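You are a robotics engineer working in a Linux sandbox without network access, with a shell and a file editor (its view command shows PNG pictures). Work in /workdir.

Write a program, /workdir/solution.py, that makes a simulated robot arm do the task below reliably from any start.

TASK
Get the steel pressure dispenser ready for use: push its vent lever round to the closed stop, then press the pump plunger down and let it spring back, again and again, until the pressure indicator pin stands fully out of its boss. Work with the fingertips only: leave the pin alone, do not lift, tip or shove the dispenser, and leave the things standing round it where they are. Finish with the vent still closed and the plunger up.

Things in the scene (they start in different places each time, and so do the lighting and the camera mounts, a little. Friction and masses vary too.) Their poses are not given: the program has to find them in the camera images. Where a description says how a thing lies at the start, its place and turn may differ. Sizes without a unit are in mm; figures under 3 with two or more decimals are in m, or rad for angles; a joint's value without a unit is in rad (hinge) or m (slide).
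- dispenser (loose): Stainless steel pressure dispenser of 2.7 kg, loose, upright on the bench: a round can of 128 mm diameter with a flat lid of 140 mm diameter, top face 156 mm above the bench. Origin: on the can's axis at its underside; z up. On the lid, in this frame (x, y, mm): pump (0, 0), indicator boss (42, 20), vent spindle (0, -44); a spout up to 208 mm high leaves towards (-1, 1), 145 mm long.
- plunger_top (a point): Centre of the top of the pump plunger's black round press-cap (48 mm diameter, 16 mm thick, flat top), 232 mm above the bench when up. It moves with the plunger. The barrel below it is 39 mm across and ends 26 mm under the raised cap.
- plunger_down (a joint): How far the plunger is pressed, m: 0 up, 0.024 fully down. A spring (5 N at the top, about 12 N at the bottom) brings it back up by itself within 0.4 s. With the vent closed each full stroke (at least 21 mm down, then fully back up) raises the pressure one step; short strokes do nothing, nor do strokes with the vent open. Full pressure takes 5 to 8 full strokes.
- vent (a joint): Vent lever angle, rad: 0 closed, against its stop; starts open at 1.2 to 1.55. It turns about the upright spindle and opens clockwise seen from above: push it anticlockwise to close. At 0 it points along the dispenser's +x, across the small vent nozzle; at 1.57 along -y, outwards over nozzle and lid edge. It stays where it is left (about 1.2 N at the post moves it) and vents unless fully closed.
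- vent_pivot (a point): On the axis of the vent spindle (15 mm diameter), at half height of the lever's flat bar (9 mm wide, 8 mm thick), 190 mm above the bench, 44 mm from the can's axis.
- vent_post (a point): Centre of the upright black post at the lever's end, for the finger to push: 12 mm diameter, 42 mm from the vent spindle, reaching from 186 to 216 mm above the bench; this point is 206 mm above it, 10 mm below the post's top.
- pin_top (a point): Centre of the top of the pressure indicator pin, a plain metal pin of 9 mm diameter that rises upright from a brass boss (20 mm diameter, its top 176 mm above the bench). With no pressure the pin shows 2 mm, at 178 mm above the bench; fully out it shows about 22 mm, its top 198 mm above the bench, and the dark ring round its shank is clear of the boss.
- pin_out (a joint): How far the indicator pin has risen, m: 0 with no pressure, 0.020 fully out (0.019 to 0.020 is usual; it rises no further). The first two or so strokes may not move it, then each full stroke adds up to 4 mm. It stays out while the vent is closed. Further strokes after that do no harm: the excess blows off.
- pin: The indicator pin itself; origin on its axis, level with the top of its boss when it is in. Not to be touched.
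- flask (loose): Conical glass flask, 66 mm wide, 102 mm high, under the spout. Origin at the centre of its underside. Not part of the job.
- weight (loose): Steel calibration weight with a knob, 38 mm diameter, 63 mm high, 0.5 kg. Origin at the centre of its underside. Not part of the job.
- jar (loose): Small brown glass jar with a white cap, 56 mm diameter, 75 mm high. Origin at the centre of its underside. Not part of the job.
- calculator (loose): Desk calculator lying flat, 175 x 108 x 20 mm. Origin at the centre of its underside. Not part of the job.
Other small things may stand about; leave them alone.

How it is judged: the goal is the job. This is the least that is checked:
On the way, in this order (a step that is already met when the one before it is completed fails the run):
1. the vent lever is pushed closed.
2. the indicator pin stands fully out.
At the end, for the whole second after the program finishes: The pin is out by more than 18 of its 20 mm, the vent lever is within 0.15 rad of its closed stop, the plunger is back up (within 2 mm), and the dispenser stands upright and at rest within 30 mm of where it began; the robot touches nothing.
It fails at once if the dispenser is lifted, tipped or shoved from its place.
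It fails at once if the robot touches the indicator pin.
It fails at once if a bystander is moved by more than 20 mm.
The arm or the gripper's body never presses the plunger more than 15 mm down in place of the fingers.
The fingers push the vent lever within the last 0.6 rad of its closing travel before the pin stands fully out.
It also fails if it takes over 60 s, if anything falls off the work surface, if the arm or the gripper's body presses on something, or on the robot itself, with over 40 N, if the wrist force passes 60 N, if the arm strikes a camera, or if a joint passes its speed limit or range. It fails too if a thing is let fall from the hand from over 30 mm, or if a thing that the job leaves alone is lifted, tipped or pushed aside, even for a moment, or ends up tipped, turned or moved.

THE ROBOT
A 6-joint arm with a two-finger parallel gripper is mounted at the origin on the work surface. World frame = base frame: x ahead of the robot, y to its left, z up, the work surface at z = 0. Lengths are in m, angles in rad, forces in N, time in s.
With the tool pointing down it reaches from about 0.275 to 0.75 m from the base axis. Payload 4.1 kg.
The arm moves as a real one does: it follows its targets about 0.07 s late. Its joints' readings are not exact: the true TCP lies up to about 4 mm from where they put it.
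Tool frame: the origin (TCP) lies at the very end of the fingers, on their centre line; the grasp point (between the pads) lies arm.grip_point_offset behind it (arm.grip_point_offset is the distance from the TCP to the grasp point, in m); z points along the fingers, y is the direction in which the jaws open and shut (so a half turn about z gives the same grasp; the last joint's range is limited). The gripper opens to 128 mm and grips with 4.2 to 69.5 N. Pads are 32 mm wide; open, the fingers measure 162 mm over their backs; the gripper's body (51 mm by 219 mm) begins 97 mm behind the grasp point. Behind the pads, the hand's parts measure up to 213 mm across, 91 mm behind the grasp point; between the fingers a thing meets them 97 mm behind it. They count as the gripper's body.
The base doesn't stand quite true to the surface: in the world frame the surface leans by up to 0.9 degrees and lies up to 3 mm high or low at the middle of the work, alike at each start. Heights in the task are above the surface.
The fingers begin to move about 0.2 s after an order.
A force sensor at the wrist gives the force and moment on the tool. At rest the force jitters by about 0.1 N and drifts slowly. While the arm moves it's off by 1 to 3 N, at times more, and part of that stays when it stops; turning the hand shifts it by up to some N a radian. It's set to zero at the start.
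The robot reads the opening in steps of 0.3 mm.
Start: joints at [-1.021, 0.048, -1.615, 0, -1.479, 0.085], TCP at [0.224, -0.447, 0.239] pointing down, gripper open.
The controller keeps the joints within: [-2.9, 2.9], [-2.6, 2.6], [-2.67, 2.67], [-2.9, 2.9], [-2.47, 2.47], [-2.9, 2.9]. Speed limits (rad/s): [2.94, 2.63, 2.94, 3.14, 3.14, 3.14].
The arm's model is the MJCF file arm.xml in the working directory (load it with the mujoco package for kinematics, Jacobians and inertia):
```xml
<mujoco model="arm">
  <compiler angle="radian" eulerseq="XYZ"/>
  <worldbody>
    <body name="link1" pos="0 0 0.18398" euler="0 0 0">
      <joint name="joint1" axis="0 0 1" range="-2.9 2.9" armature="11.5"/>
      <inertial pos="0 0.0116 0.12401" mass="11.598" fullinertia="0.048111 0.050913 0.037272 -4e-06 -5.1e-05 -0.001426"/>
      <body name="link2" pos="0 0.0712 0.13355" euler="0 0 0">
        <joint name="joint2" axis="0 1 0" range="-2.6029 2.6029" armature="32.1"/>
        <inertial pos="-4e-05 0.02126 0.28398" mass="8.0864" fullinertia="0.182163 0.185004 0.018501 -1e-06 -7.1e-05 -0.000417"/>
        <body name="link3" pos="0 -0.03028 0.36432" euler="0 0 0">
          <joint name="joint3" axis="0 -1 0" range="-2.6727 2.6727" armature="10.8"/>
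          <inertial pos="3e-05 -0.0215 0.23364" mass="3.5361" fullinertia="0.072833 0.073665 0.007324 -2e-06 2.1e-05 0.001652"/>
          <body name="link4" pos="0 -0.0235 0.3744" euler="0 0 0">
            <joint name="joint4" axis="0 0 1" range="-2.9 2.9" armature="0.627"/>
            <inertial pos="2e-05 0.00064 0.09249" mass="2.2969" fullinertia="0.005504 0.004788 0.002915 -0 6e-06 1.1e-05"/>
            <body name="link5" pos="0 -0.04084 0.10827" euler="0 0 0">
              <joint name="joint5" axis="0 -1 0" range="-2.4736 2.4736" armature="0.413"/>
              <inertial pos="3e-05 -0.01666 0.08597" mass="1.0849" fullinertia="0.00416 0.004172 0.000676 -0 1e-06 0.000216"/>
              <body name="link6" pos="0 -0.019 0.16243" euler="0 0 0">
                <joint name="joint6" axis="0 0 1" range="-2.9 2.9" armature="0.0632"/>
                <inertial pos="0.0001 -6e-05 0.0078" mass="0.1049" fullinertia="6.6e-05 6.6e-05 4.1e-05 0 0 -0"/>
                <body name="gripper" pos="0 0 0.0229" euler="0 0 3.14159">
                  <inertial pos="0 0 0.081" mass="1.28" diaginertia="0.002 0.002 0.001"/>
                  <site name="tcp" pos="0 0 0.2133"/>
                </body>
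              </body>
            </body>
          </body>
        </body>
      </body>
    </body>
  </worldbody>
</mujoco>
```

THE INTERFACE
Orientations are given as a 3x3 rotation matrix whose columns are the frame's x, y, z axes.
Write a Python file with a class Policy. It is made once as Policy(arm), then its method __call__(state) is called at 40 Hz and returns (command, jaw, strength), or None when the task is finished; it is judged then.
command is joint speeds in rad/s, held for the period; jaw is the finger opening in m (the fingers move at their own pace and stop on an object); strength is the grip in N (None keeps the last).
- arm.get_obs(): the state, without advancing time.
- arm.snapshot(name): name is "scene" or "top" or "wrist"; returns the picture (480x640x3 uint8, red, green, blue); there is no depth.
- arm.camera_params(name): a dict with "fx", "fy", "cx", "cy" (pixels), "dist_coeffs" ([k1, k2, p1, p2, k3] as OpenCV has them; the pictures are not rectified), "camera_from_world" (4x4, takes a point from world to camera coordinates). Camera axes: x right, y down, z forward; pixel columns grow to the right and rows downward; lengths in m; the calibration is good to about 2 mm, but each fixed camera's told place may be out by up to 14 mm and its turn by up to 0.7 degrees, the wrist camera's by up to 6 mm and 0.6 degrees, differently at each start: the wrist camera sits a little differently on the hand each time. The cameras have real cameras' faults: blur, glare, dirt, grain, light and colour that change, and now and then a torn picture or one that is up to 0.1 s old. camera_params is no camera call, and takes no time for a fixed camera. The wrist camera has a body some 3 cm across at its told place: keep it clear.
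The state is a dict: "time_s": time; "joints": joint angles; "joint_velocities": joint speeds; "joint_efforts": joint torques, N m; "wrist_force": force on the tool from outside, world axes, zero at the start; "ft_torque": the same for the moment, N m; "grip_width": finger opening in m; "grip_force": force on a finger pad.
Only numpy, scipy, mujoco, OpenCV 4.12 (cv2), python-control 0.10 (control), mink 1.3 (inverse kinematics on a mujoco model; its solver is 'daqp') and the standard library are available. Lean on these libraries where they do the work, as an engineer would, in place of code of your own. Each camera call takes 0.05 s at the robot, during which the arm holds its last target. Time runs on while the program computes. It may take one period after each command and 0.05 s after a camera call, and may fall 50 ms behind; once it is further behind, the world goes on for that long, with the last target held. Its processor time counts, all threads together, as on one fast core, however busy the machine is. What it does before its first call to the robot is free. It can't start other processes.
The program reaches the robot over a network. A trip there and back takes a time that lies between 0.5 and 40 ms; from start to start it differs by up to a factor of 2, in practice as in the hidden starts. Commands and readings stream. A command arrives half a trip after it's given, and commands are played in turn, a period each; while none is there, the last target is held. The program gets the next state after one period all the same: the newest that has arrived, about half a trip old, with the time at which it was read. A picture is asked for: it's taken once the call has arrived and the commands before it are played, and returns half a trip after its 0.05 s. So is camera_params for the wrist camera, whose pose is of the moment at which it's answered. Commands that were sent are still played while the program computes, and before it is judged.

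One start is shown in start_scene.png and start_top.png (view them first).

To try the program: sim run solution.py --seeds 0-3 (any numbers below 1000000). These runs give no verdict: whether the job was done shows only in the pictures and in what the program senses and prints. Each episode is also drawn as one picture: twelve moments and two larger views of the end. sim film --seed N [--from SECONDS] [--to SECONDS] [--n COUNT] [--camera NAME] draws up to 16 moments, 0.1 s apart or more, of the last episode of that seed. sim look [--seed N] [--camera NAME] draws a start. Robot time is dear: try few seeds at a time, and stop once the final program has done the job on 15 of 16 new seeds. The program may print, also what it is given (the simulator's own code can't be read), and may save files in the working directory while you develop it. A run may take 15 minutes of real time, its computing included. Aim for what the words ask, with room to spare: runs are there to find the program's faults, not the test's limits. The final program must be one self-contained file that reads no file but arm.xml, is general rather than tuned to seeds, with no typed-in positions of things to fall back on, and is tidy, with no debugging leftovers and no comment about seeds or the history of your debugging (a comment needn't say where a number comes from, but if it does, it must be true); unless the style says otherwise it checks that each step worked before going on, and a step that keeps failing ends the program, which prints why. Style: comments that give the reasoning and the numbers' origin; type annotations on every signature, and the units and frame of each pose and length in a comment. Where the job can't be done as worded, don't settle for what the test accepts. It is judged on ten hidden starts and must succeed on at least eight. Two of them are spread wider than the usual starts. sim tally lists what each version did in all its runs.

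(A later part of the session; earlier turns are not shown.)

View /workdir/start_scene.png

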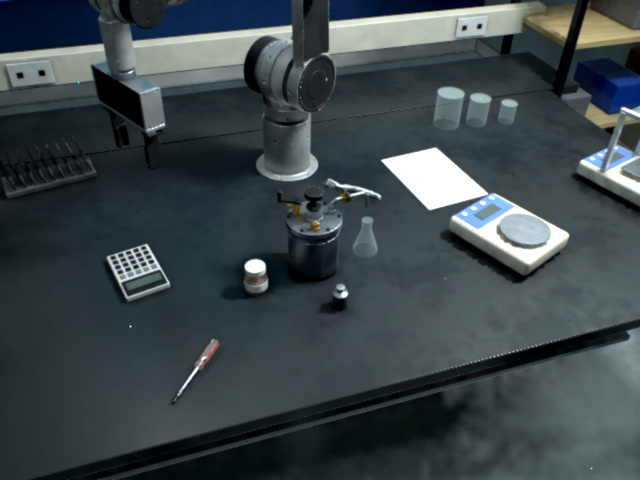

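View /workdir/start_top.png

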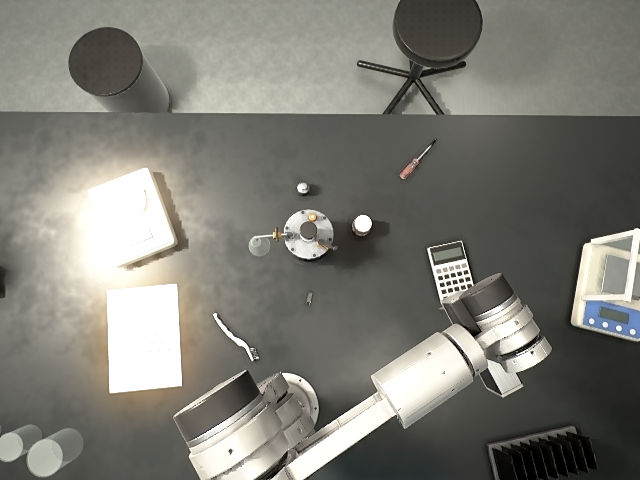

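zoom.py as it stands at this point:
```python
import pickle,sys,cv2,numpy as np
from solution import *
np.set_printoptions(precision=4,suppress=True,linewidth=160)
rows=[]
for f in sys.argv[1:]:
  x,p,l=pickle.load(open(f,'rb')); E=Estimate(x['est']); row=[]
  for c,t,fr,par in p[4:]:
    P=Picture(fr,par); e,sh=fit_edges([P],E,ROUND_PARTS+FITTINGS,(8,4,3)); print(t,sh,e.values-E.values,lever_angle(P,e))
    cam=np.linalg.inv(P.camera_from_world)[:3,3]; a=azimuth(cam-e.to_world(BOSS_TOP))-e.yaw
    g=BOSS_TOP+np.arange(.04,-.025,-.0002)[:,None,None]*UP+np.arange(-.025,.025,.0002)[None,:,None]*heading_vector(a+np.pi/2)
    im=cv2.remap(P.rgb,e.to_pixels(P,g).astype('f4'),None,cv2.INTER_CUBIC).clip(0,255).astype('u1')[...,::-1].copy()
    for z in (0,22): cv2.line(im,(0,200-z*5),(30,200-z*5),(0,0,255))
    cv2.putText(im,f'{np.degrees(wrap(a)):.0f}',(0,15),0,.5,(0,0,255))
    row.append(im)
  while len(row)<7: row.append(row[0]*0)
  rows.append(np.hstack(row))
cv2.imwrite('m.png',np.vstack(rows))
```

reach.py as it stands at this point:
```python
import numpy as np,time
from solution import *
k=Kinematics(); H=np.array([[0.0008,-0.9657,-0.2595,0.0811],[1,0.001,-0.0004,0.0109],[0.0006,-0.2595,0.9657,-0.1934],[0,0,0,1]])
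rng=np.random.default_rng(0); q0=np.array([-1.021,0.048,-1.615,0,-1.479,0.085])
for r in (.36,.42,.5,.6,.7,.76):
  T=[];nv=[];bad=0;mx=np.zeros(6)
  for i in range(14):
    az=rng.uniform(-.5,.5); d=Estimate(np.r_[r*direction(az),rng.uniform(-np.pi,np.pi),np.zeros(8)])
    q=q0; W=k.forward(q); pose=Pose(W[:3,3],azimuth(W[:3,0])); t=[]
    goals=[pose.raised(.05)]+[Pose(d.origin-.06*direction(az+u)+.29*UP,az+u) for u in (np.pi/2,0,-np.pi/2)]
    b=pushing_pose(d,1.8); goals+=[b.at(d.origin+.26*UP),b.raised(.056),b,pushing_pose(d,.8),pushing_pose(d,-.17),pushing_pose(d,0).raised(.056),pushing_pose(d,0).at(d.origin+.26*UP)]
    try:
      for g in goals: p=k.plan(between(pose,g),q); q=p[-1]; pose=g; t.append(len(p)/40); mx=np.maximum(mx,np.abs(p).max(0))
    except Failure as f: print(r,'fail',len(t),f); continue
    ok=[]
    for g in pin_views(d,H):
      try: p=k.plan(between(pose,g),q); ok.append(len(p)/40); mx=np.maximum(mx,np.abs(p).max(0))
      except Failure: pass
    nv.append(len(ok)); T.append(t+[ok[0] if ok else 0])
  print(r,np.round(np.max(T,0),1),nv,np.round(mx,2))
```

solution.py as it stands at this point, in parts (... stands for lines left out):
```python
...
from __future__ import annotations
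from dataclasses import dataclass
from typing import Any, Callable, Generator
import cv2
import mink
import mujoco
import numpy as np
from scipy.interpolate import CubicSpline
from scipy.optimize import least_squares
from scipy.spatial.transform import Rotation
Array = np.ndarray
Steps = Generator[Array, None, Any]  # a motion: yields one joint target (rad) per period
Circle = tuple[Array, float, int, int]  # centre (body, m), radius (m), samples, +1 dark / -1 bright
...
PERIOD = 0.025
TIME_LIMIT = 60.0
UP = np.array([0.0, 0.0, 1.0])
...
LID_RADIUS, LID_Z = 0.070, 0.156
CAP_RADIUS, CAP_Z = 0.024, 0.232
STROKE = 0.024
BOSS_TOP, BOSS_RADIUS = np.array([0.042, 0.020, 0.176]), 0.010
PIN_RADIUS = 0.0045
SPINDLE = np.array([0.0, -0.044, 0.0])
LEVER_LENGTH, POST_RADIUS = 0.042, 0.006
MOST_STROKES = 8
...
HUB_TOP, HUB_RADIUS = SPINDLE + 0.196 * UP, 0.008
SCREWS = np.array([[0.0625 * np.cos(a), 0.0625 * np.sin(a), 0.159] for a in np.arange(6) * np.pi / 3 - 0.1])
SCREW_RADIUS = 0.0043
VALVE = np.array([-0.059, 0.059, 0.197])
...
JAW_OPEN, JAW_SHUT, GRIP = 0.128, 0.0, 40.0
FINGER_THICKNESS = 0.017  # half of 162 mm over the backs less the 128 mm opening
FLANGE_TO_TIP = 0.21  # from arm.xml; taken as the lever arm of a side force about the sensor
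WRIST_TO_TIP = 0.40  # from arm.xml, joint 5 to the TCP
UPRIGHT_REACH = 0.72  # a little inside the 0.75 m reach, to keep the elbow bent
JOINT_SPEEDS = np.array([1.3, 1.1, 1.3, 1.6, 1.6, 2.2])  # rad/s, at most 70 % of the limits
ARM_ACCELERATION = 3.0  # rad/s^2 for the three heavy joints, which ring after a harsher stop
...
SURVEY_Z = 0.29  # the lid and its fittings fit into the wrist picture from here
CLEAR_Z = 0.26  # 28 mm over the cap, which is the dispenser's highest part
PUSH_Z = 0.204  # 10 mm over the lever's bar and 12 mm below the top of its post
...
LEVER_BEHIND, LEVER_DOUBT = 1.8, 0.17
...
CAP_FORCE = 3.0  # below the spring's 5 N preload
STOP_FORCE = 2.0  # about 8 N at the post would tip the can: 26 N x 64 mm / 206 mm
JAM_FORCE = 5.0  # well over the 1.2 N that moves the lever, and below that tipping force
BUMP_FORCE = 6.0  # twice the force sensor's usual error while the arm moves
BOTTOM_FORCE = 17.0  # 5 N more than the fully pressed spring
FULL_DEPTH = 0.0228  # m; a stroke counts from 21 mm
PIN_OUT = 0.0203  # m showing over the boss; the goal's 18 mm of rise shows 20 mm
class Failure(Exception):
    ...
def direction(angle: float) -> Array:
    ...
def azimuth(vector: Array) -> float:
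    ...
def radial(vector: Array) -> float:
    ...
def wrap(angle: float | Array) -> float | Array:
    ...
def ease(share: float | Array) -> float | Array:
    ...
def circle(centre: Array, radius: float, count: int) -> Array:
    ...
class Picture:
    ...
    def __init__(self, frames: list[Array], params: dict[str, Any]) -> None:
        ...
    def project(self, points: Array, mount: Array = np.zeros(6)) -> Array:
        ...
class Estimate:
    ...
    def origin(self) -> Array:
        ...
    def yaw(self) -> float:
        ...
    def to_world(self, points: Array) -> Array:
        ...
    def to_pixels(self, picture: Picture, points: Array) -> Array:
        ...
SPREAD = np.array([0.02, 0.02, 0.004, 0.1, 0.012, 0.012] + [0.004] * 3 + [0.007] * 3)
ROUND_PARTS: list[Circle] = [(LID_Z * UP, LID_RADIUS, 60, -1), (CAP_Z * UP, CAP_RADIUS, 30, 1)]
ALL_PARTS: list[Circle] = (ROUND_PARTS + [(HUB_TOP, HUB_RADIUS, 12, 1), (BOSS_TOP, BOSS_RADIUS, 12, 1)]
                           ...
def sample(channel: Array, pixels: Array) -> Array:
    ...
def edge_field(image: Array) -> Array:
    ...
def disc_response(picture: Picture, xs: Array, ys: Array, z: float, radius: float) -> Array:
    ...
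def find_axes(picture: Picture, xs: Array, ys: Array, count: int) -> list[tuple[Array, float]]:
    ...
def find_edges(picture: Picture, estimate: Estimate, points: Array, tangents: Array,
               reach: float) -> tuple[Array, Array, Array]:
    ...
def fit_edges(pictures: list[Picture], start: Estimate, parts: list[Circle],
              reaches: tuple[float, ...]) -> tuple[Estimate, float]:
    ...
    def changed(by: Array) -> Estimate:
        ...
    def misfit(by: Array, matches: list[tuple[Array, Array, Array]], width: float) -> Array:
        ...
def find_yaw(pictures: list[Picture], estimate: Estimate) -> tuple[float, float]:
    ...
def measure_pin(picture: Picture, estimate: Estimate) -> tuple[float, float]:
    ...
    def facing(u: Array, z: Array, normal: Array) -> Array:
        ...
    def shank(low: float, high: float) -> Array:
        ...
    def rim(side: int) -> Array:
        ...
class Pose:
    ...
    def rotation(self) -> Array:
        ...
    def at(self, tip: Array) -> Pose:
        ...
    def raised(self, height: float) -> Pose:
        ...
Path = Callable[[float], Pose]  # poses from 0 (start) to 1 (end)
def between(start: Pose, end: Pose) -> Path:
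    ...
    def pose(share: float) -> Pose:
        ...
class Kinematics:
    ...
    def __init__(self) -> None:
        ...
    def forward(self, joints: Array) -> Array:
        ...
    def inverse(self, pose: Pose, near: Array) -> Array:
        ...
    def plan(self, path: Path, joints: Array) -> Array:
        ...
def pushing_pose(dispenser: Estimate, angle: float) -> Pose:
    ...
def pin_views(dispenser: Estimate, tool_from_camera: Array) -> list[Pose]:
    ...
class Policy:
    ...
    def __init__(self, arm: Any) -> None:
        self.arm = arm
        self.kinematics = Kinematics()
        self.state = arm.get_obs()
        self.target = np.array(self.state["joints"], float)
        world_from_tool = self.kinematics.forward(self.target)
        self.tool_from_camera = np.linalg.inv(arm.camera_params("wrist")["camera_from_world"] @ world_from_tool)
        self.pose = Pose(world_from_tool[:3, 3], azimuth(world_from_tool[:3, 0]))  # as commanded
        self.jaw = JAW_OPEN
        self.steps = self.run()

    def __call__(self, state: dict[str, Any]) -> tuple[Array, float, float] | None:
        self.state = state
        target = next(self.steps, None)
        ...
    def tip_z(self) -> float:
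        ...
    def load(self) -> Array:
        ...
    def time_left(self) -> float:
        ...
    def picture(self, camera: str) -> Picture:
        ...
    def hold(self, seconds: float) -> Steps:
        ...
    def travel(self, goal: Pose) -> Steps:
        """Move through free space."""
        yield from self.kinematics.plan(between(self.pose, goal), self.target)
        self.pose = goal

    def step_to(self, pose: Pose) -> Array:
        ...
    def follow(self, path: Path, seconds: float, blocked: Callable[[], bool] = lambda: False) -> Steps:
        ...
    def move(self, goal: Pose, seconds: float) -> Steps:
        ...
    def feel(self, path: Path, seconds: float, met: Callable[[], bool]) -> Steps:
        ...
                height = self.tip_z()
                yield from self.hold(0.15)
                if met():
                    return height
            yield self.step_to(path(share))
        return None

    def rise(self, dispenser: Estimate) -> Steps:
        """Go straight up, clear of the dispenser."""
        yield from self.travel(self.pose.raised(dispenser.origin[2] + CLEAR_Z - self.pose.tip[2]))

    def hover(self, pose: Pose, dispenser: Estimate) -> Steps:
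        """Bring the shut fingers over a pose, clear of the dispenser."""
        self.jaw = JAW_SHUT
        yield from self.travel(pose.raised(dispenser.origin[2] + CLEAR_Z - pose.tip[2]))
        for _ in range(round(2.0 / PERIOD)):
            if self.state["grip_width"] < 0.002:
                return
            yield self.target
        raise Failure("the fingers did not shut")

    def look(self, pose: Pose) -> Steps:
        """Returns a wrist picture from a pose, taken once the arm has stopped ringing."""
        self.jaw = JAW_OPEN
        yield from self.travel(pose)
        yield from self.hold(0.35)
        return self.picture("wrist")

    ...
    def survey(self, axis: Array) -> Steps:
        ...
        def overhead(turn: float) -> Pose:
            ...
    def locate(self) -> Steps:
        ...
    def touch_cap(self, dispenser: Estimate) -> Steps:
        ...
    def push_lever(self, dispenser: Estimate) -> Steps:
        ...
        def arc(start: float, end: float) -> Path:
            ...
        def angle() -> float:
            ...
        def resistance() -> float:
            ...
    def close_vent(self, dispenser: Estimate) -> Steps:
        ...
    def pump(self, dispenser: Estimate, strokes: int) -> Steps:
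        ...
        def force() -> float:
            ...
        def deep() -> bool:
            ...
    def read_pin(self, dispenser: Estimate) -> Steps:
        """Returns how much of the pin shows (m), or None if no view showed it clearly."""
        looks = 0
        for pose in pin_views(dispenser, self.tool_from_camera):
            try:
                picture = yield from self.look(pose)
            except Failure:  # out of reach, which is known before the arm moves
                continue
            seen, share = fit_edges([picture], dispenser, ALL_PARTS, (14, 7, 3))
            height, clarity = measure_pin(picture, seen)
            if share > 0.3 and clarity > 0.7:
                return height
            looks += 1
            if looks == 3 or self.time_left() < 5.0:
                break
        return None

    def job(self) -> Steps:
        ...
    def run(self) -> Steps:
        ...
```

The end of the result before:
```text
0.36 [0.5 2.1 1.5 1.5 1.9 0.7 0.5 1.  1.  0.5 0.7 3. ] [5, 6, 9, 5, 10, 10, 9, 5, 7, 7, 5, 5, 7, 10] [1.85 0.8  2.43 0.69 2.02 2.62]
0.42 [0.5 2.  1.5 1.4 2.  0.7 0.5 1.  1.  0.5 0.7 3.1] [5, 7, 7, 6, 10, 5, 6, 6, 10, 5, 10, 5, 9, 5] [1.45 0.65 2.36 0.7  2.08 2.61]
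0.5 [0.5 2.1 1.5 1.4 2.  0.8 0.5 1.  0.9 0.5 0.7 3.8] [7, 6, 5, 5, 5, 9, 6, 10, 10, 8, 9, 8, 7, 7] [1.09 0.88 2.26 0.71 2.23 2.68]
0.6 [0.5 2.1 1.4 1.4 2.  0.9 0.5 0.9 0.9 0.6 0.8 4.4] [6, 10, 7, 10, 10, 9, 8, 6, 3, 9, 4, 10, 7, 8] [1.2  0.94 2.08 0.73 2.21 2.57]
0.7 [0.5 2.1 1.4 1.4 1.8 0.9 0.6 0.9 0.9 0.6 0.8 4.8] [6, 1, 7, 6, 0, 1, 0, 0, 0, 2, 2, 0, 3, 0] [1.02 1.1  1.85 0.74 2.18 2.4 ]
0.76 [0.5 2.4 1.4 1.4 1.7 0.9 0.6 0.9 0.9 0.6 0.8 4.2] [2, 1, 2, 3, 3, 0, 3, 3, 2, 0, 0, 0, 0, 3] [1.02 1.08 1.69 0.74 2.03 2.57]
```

```bash
cd /workdir; python - <<'E'
import numpy as np
from solution import *
np.set_printoptions(precision=2,suppress=True)
k=Kinematics(); H=np.array([[0.0008,-0.9657,-0.2595,0.0811],[1,0.001,-0.0004,0.0109],[0.0006,-0.2595,0.9657,-0.1934],[0,0,0,1]])
for yaw in np.arange(-3,3.2,.8):
    d=Estimate(np.r_[.7,0,0,yaw,np.zeros(8)]); pose=pushing_pose(d,0).at(d.origin+.26*UP)
    q=np.array([0.06,.65,-.8,0,-1.7,-wrap(pose.heading)]); q=k.inverse(pose,q); print('yaw',yaw,q)
    for g in pin_views(d,H):
        try: p=k.plan(between(pose,g),q); print('  ',round(g.heading,2),g.tip,p[-1],len(p)/40)
        except Failure as f: print('  ',round(g.heading,2),g.tip,f)
E
```

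```text
yaw -3.0 [ 0.06  0.63 -0.84 -0.   -1.66 -0.08]
   2.05 [0.62 0.03 0.27] [ 0.53  0.25 -1.61 -0.71 -1.39 -1.35] 2.825
   1.8 [0.63 0.04 0.27] [ 0.51  0.47 -1.31 -0.67 -1.58 -1.22] 2.925
   2.3 [0.61 0.02 0.27] [ 0.51  0.03 -1.85 -0.74 -1.2  -1.53] 2.85
   -1.8 [ 0.66 -0.1   0.27] the arm cannot reach [ 0.68 -0.05  0.27]
   -2.05 [ 0.64 -0.09  0.27] [-0.51  0.37 -1.29  0.7  -1.52  1.49] 3.725
   -2.3 [ 0.62 -0.09  0.27] [-0.5   0.15 -1.55  0.7  -1.32  1.66] 3.375
yaw -2.2 [ 0.06  0.63 -0.84 -0.   -1.66 -0.88]
   -2.3 [ 0.65 -0.11  0.27] the arm cannot reach [ 0.68 -0.05  0.26]
   -2.05 [ 0.67 -0.11  0.27] the arm cannot reach [ 0.69 -0.04  0.26]
   -1.8 [ 0.69 -0.12  0.27] the arm cannot reach [ 0.7  -0.04  0.26]
yaw -1.4000000000000004 [ 0.06  0.63 -0.84 -0.   -1.66 -1.68]
   -2.3 [ 0.68 -0.1   0.27] the arm cannot reach [ 0.69 -0.04  0.26]
   -2.05 [ 0.7  -0.11  0.27] the arm cannot reach [ 0.7  -0.04  0.26]
   -1.8 [ 0.72 -0.11  0.27] the arm cannot reach [ 0.71 -0.04  0.26]
yaw -0.6000000000000005 [ 0.06  0.63 -0.84 -0.   -1.66  0.66]
   -1.8 [ 0.73 -0.08  0.27] [-0.42  0.76 -0.75  0.71 -1.7   1.43] 3.375
   -2.05 [ 0.72 -0.08  0.27] [-0.44  0.52 -1.09  0.71 -1.49  1.56] 2.75
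   1.8 [0.71 0.06 0.27] the arm cannot reach [0.7  0.02 0.26]
yaw 0.1999999999999993 [ 0.06  0.63 -0.84 -0.   -1.66 -0.14]
   2.3 [0.67 0.08 0.27] [ 0.54  0.26 -1.59 -0.74 -1.23 -1.53] 3.275
   2.05 [0.69 0.09 0.27] [ 0.55  0.49 -1.3  -0.71 -1.45 -1.37] 3.725
   1.8 [0.71 0.1  0.27] the arm cannot reach [0.7  0.04 0.26]
yaw 0.9999999999999991 [ 0.06  0.63 -0.84 -0.   -1.66 -0.94]
   2.3 [0.65 0.09 0.27] [ 0.59  0.22 -1.63 -0.73 -1.26 -1.49] 1.95
   2.05 [0.66 0.11 0.27] [ 0.59  0.45 -1.35 -0.7  -1.47 -1.34] 1.8
   1.8 [0.68 0.11 0.27] [ 0.57  0.69 -1.   -0.66 -1.69 -1.22] 1.625
yaw 1.799999999999999 [ 0.06  0.63 -0.84 -0.   -1.66 -1.74]
   -2.3 [ 0.63 -0.02  0.27] the arm cannot reach [ 0.67 -0.01  0.26]
   -2.05 [ 0.65 -0.03  0.27] the arm cannot reach [ 0.68 -0.01  0.26]
   1.8 [0.64 0.1  0.27] [ 0.59  0.59 -1.15 -0.65 -1.66 -1.19] 1.05
   2.05 [0.63 0.09 0.27] [ 0.61  0.35 -1.47 -0.7  -1.46 -1.31] 1.15
   2.3 [0.62 0.08 0.27] [ 0.6   0.13 -1.74 -0.73 -1.26 -1.47] 1.35
yaw 2.5999999999999988 [ 0.06  0.63 -0.84 -0.   -1.66  0.6 ]
   -1.55 [ 0.67 -0.07  0.27] [-0.41  0.79 -0.69  0.67 -1.91  1.28] 2.4
   1.55 [0.64 0.08 0.27] the arm cannot reach [0.68 0.03 0.26]
   -1.8 [ 0.65 -0.07  0.27] [-0.45  0.54 -1.06  0.69 -1.69  1.38] 2.275
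   1.8 [0.63 0.07 0.27] [ 0.56  0.49 -1.28 -0.66 -1.62 -1.18] 6.8
   -2.05 [ 0.63 -0.06  0.27] [-0.47  0.31 -1.36  0.7  -1.48  1.51] 2.3
   2.05 [0.61 0.06 0.27] [ 0.58  0.27 -1.58 -0.7  -1.43 -1.31] 4.075
   -2.3 [ 0.61 -0.06  0.27] [-0.45  0.09 -1.62  0.7  -1.29  1.69] 2.35
   2.3 [0.6  0.05 0.27] [ 0.57  0.05 -1.83 -0.74 -1.24 -1.49] 3.8
```

```bash
cd /workdir; python - <<'E'
s=open('solution.py').read()
def rep(a,b):
    global s
    assert s.count(a)==1,a
    s=s.replace(a,b)
rep('''        """Move through free space."""
''','''        """Move through free space, turning upright: tilted outwards, the wrist is out of reach."""
        if (self.pose.tilt or goal.tilt) and abs(wrap(goal.heading - self.pose.heading)) > 0.6:
            for pose in (self.pose, goal):
                if pose.tilt or pose is goal:
                    yield from self.travel(Pose(pose.tip, pose.heading))
''') if False else None
rep('''        looks = 0
        for pose in pin_views(dispenser, self.tool_from_camera):
            try:
                picture = yield from self.look(pose)
            except Failure:  # out of reach, which is known before the arm moves
                continue
''','''        self.jaw = JAW_OPEN
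        for pose in pin_views(dispenser, self.tool_from_camera)[:3]:
            yield from self.stand_upright()
            yield from self.travel(Pose(pose.tip, pose.heading))
            picture = yield from self.look(pose)
''')
rep('''            looks += 1
            if looks == 3 or self.time_left() < 5.0:
                break
''','''            if self.time_left() < 8.0:
                break
''')
rep('''    def rise(self''','''    def stand_upright(self) -> Steps:
        """Undo any tilt before a turn: tilted outwards, the wrist would be out of reach."""
        if self.pose.tilt != 0.0:
            yield from self.travel(Pose(self.pose.tip, self.pose.heading))

    def rise(self''')
rep('''        self.jaw = JAW_SHUT
''','''        self.jaw = JAW_SHUT
        yield from self.stand_upright()
''')
open('solution.py','w').write(s)
s=open('reach.py').read()
rep("try: p=k.plan(between(pose,g),q); ok.append(len(p)/40);","try: u=Pose(g.tip,g.heading); p0=k.plan(between(pose,u),q); p=k.plan(between(u,g),p0[-1]); ok.append((len(p)+len(p0))/40);")
rep("except Failure: pass","except Failure: print('unreachable',r)")
open('reach.py','w').write(s)
E
python reach.py; cat solution.py hooks.py partial.py > dev.py
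```

```text
0.36 [0.5 2.1 1.5 1.5 1.9 0.7 0.5 1.  1.  0.5 0.7 4.7] [5, 6, 9, 5, 10, 10, 9, 5, 7, 7, 5, 5, 7, 10] [1.85 0.83 2.43 0.69 1.97 2.62]
0.42 [0.5 2.  1.5 1.4 2.  0.7 0.5 1.  1.  0.5 0.7 4.8] [5, 7, 7, 6, 10, 5, 6, 6, 10, 5, 10, 5, 9, 5] [1.45 0.68 2.36 0.7  1.98 2.61]
0.5 [0.5 2.1 1.5 1.4 2.  0.8 0.5 1.  0.9 0.5 0.7 4.8] [7, 6, 5, 5, 5, 9, 6, 10, 10, 8, 9, 8, 7, 7] [1.09 0.71 2.26 0.71 2.03 2.68]
0.6 [0.5 2.1 1.4 1.4 2.  0.9 0.5 0.9 0.9 0.6 0.8 4.6] [6, 10, 7, 10, 10, 9, 8, 6, 4, 9, 4, 10, 7, 8] [1.2  0.82 2.08 0.73 2.06 2.57]
0.7 [0.5 2.1 1.4 1.4 1.8 0.9 0.6 0.9 0.9 0.6 0.8 4.9] [8, 4, 8, 6, 3, 3, 3, 3, 3, 3, 3, 3, 3, 3] [1.02 0.85 1.85 0.74 1.95 2.4 ]
0.76 [0.5 2.4 1.4 1.4 1.7 0.9 0.6 0.9 0.9 0.6 0.8 4.5] [3, 4, 6, 6, 6, 3, 3, 4, 5, 6, 3, 6, 3, 6] [1.02 0.84 1.7  0.74 1.75 2.57]
```

```bash
cd /workdir; sim run dev.py --seeds 1,2,9,18
```

```text
seed 1: ran (55.01 s, 0.8 s of it while the program computed)
  peaks (forces smoothed over 0.04 s; joint_speed as a share of its limit): {'wrist_N': 21.8, 'joint_speed': 0.69}
  printed:
      find_axes [(array([0.481, 0.22 ]), 1.72), (array([0.625, 0.217]), 0.85), (array([0.526, 0.442]), 0.76)]
      find_axes [(array([0.485, 0.194]), 1.46)]
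      fit_edges (array([ 0.4856,  0.1995, -0.0031, -0.0121,  0.0004,  0.0162]), 0.85)
      find_yaw [ 1.0525 12.6496]
      fit_edges (array([ 0.4859,  0.1995, -0.0026,  1.0606,  0.0005,  0.0152]), 0.72)
      feel 9.9 0.2339 lever 1.8
      feel 17.4 0.2052 lever -0.042
      feel 21.8 0.2098 lever 0.108
      feel 25.9 0.2341 lever 0.108
      fit_edges (array([0.4893, 0.197 , 0.0005, 1.0639, 0.002 , 0.0102]), 0.51)
      measure_pin [0.0078 1.0708]
      feel 33.7 0.2098 lever -1.629
      feel 34.7 0.2343 lever -1.629
      fit_edges (array([0.4891, 0.1975, 0.0005, 1.0675, 0.0038, 0.0096]), 0.48)
      measure_pin [0.0104 1.0249]
      feel 41.7 0.2098 lever -1.629
      feel 42.7 0.2343 lever -1.629
      fit_edges (array([0.4889, 0.1975, 0.0006, 1.0661, 0.0034, 0.0105]), 0.49)
      measure_pin [0.008  0.8568]
      feel 49.8 0.2098 lever -1.629
      feel 50.8 0.2343 lever -1.629
      fit_edges (array([0.4893, 0.197 , 0.0004, 1.0676, 0.0041, 0.0087]), 0.48)
      measure_pin [0.0182 0.8063]
    data/part_486_199.pkl
seed 2: ran (55.38 s, 0.82 s of it while the program computed)
  peaks (forces smoothed over 0.04 s; joint_speed as a share of its limit): {'wrist_N': 21.09, 'joint_speed': 0.69}
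  printed:
      find_axes [(array([ 0.514, -0.14 ]), 1.59), (array([0.676, 0.325]), 0.8), (array([0.607, 0.319]), 0.72)]
      find_axes [(array([ 0.496, -0.144]), 1.39)]
      fit_edges (array([ 0.4939, -0.1396, -0.0042, -0.0051,  0.0069,  0.0154]), 0.76)
      find_yaw [-2.7453 12.8871]
      fit_edges (array([ 0.4938, -0.1402, -0.0034, -2.7362,  0.0033,  0.0151]), 0.8)
      feel 9.5 0.2322 lever 1.8
      feel 16.9 0.2057 lever -0.037
      feel 21.3 0.2082 lever 0.113
      feel 25.3 0.2325 lever 0.113
      fit_edges (array([ 0.4962, -0.1454, -0.0018, -2.73  , -0.0091,  0.018 ]), 0.44)
      measure_pin [0.0096 1.31  ]
      feel 33.5 0.2082 lever -1.618
      feel 34.5 0.2326 lever -1.618
      fit_edges (array([ 0.4962, -0.1453, -0.0017, -2.7312, -0.0084,  0.0179]), 0.44)
      measure_pin [0.0136 1.3078]
      feel 41.7 0.2082 lever -1.618
      feel 42.7 0.2326 lever -1.618
      fit_edges (array([ 0.4962, -0.1452, -0.0017, -2.7327, -0.0069,  0.0166]), 0.48)
      measure_pin [0.0182 1.4053]
      feel 50.1 0.2082 lever -1.618
      feel 51.1 0.2326 lever -1.618
      fit_edges (array([ 0.4962, -0.1451, -0.0017, -2.7333, -0.0073,  0.0168]), 0.44)
      measure_pin [0.0224 1.4154]
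    data/part_494_-140.pkl
seed 9: ran (56.7 s, 0.89 s of it while the program computed)
  peaks (forces smoothed over 0.04 s; joint_speed as a share of its limit): {'wrist_N': 21.36, 'joint_speed': 0.7}
  printed:
      find_axes [(array([ 0.538, -0.122]), 1.63), (array([ 0.397, -0.233]), 0.75), (array([ 0.301, -0.467]), 0.7)]
      find_axes [(array([ 0.522, -0.126]), 1.41)]
      fit_edges (array([ 0.5177, -0.1263, -0.0029,  0.0043,  0.0045,  0.0171]), 0.77)
      find_yaw [-2.1076 13.1918]
      fit_edges (array([ 0.5179, -0.1266, -0.0021, -2.0989,  0.0032,  0.0159]), 0.8)
      feel 9.7 0.232 lever 1.8
      feel 17.0 0.2057 lever -0.023
      feel 21.4 0.2081 lever 0.127
      feel 25.5 0.2323 lever 0.127
      fit_edges (array([ 0.5189, -0.1227, -0.0007, -2.0958,  0.0092,  0.0128]), 0.51)
      measure_pin [0.0142 0.7625]
      feel 34.9 0.208 lever -2.701
      feel 35.9 0.2325 lever -2.701
      fit_edges (array([ 0.5188, -0.1232, -0.0007, -2.0921,  0.0069,  0.012 ]), 0.5)
      measure_pin [0.0182 0.7411]
      feel 43.1 0.208 lever -2.701
      feel 44.1 0.2325 lever -2.701
      fit_edges (array([ 0.5189, -0.1231, -0.0008, -2.0879,  0.0075,  0.0114]), 0.51)
      measure_pin [0.0222 0.8458]
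      feel 51.4 0.208 lever -2.701
      feel 52.4 0.2325 lever -2.701
      fit_edges (array([ 0.5189, -0.123 , -0.0008, -2.086 ,  0.0073,  0.0118]), 0.49)
      measure_pin [0.0222 0.8643]
    data/part_518_-127.pkl
seed 18: ran (57.06 s, 0.79 s of it while the program computed)
  peaks (forces smoothed over 0.04 s; joint_speed as a share of its limit): {'wrist_N': 21.37, 'joint_speed': 0.7}
  printed:
      find_axes [(array([0.589, 0.067]), 1.74), (array([ 0.28 , -0.476]), 0.77), (array([0.28, 0.46]), 0.55)]
      find_axes [(array([0.583, 0.059]), 1.41)]
      fit_edges (array([ 0.5801,  0.0624, -0.0013, -0.0014,  0.0047,  0.0175]), 0.74)
      find_yaw [-1.3627 13.0017]
      fit_edges (array([ 0.5804,  0.062 , -0.0004, -1.3548,  0.0033,  0.0162]), 0.81)
      feel 10.2 0.2322 lever 1.8
      feel 17.9 0.2054 lever -0.034
      feel 22.2 0.2082 lever 0.116
      feel 26.3 0.2325 lever 0.116
      fit_edges (array([ 0.5798,  0.0653, -0.0003, -1.3501,  0.0091,  0.0157]), 0.57)
      measure_pin [0.0098 0.9521]
      feel 35.9 0.2082 lever -2.303
      feel 36.9 0.2325 lever -2.303
      fit_edges (array([ 0.5799,  0.065 , -0.0004, -1.3514,  0.01  ,  0.0149]), 0.51)
      measure_pin [0.0138 0.8868]
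      feel 43.9 0.2082 lever -2.303
      feel 44.9 0.2325 lever -2.303
      fit_edges (array([ 0.5799,  0.0651, -0.0004, -1.3507,  0.01  ,  0.0149]), 0.55)
      measure_pin [0.0184 0.9465]
      feel 51.9 0.2082 lever -2.303
      feel 52.9 0.2325 lever -2.303
      fit_edges (array([ 0.5798,  0.0648, -0.0003, -1.3492,  0.0091,  0.0151]), 0.54)
      measure_pin [0.0218 1.0441]
    data/part_580_62.pkl
seed 1 drawn, picture: /workdir/pics/film_11_1.png
seed 2 drawn, picture: /workdir/pics/film_11_2.png
seed 9 drawn, picture: /workdir/pics/film_11_9.png
seed 18 drawn, picture: /workdir/pics/film_11_18.png
4 run
```

```bash
cd /workdir; cat > zoom.py <<'E'
import pickle,sys,cv2,numpy as np
from solution import *
tiles=[]
for f in sys.argv[1:]:
  x,p,l=pickle.load(open(f,'rb')); E=Estimate(x['est'])
  for c,t,fr,par in p[1:]:
    P=Picture(fr,par); s=P.eye-E.to_world(BOSS_TOP); a=azimuth(s)-E.yaw
    if radial(s)<s[2] or abs(wrap(a-.444))>2.45: continue
    e,sh=fit_edges([P],E,ALL_PARTS,(14,7,3)); h,cl=measure_pin(P,e)
    g=BOSS_TOP+np.arange(.036,-.016,-.0002)[:,None,None]*UP+np.arange(-.02,.02,.0002)[None,:,None]*direction(a+np.pi/2)
    im=cv2.remap(np.median(fr,0).astype('f4'),e.to_pixels(P,g).astype('f4'),None,cv2.INTER_CUBIC).clip(0,255).astype('u1')[...,::-1].copy()
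    for z in (0,22): cv2.line(im,(0,180-z*5),(30,180-z*5),(0,0,255))
    cv2.line(im,(140,int(180-h*5000)),(200,int(180-h*5000)),(0,200,0))
    for u in (78,122): cv2.line(im,(u,0),(u,12),(255,0,0))
    cv2.putText(im,f'{np.degrees(wrap(a-.444)):.0f} {h*1000:.1f} {cl:.2f} {sh:.2f}',(0,250),0,.5,(0,0,255)); tiles.append(im)
while len(tiles)%8: tiles.append(tiles[0]*0)
cv2.imwrite('m.png',np.vstack([np.hstack(tiles[i:i+8]) for i in range(0,len(tiles),8)]))
E
python zoom.py data/part_*.pkl data/r_*.pkl
```

View /workdir/m.png

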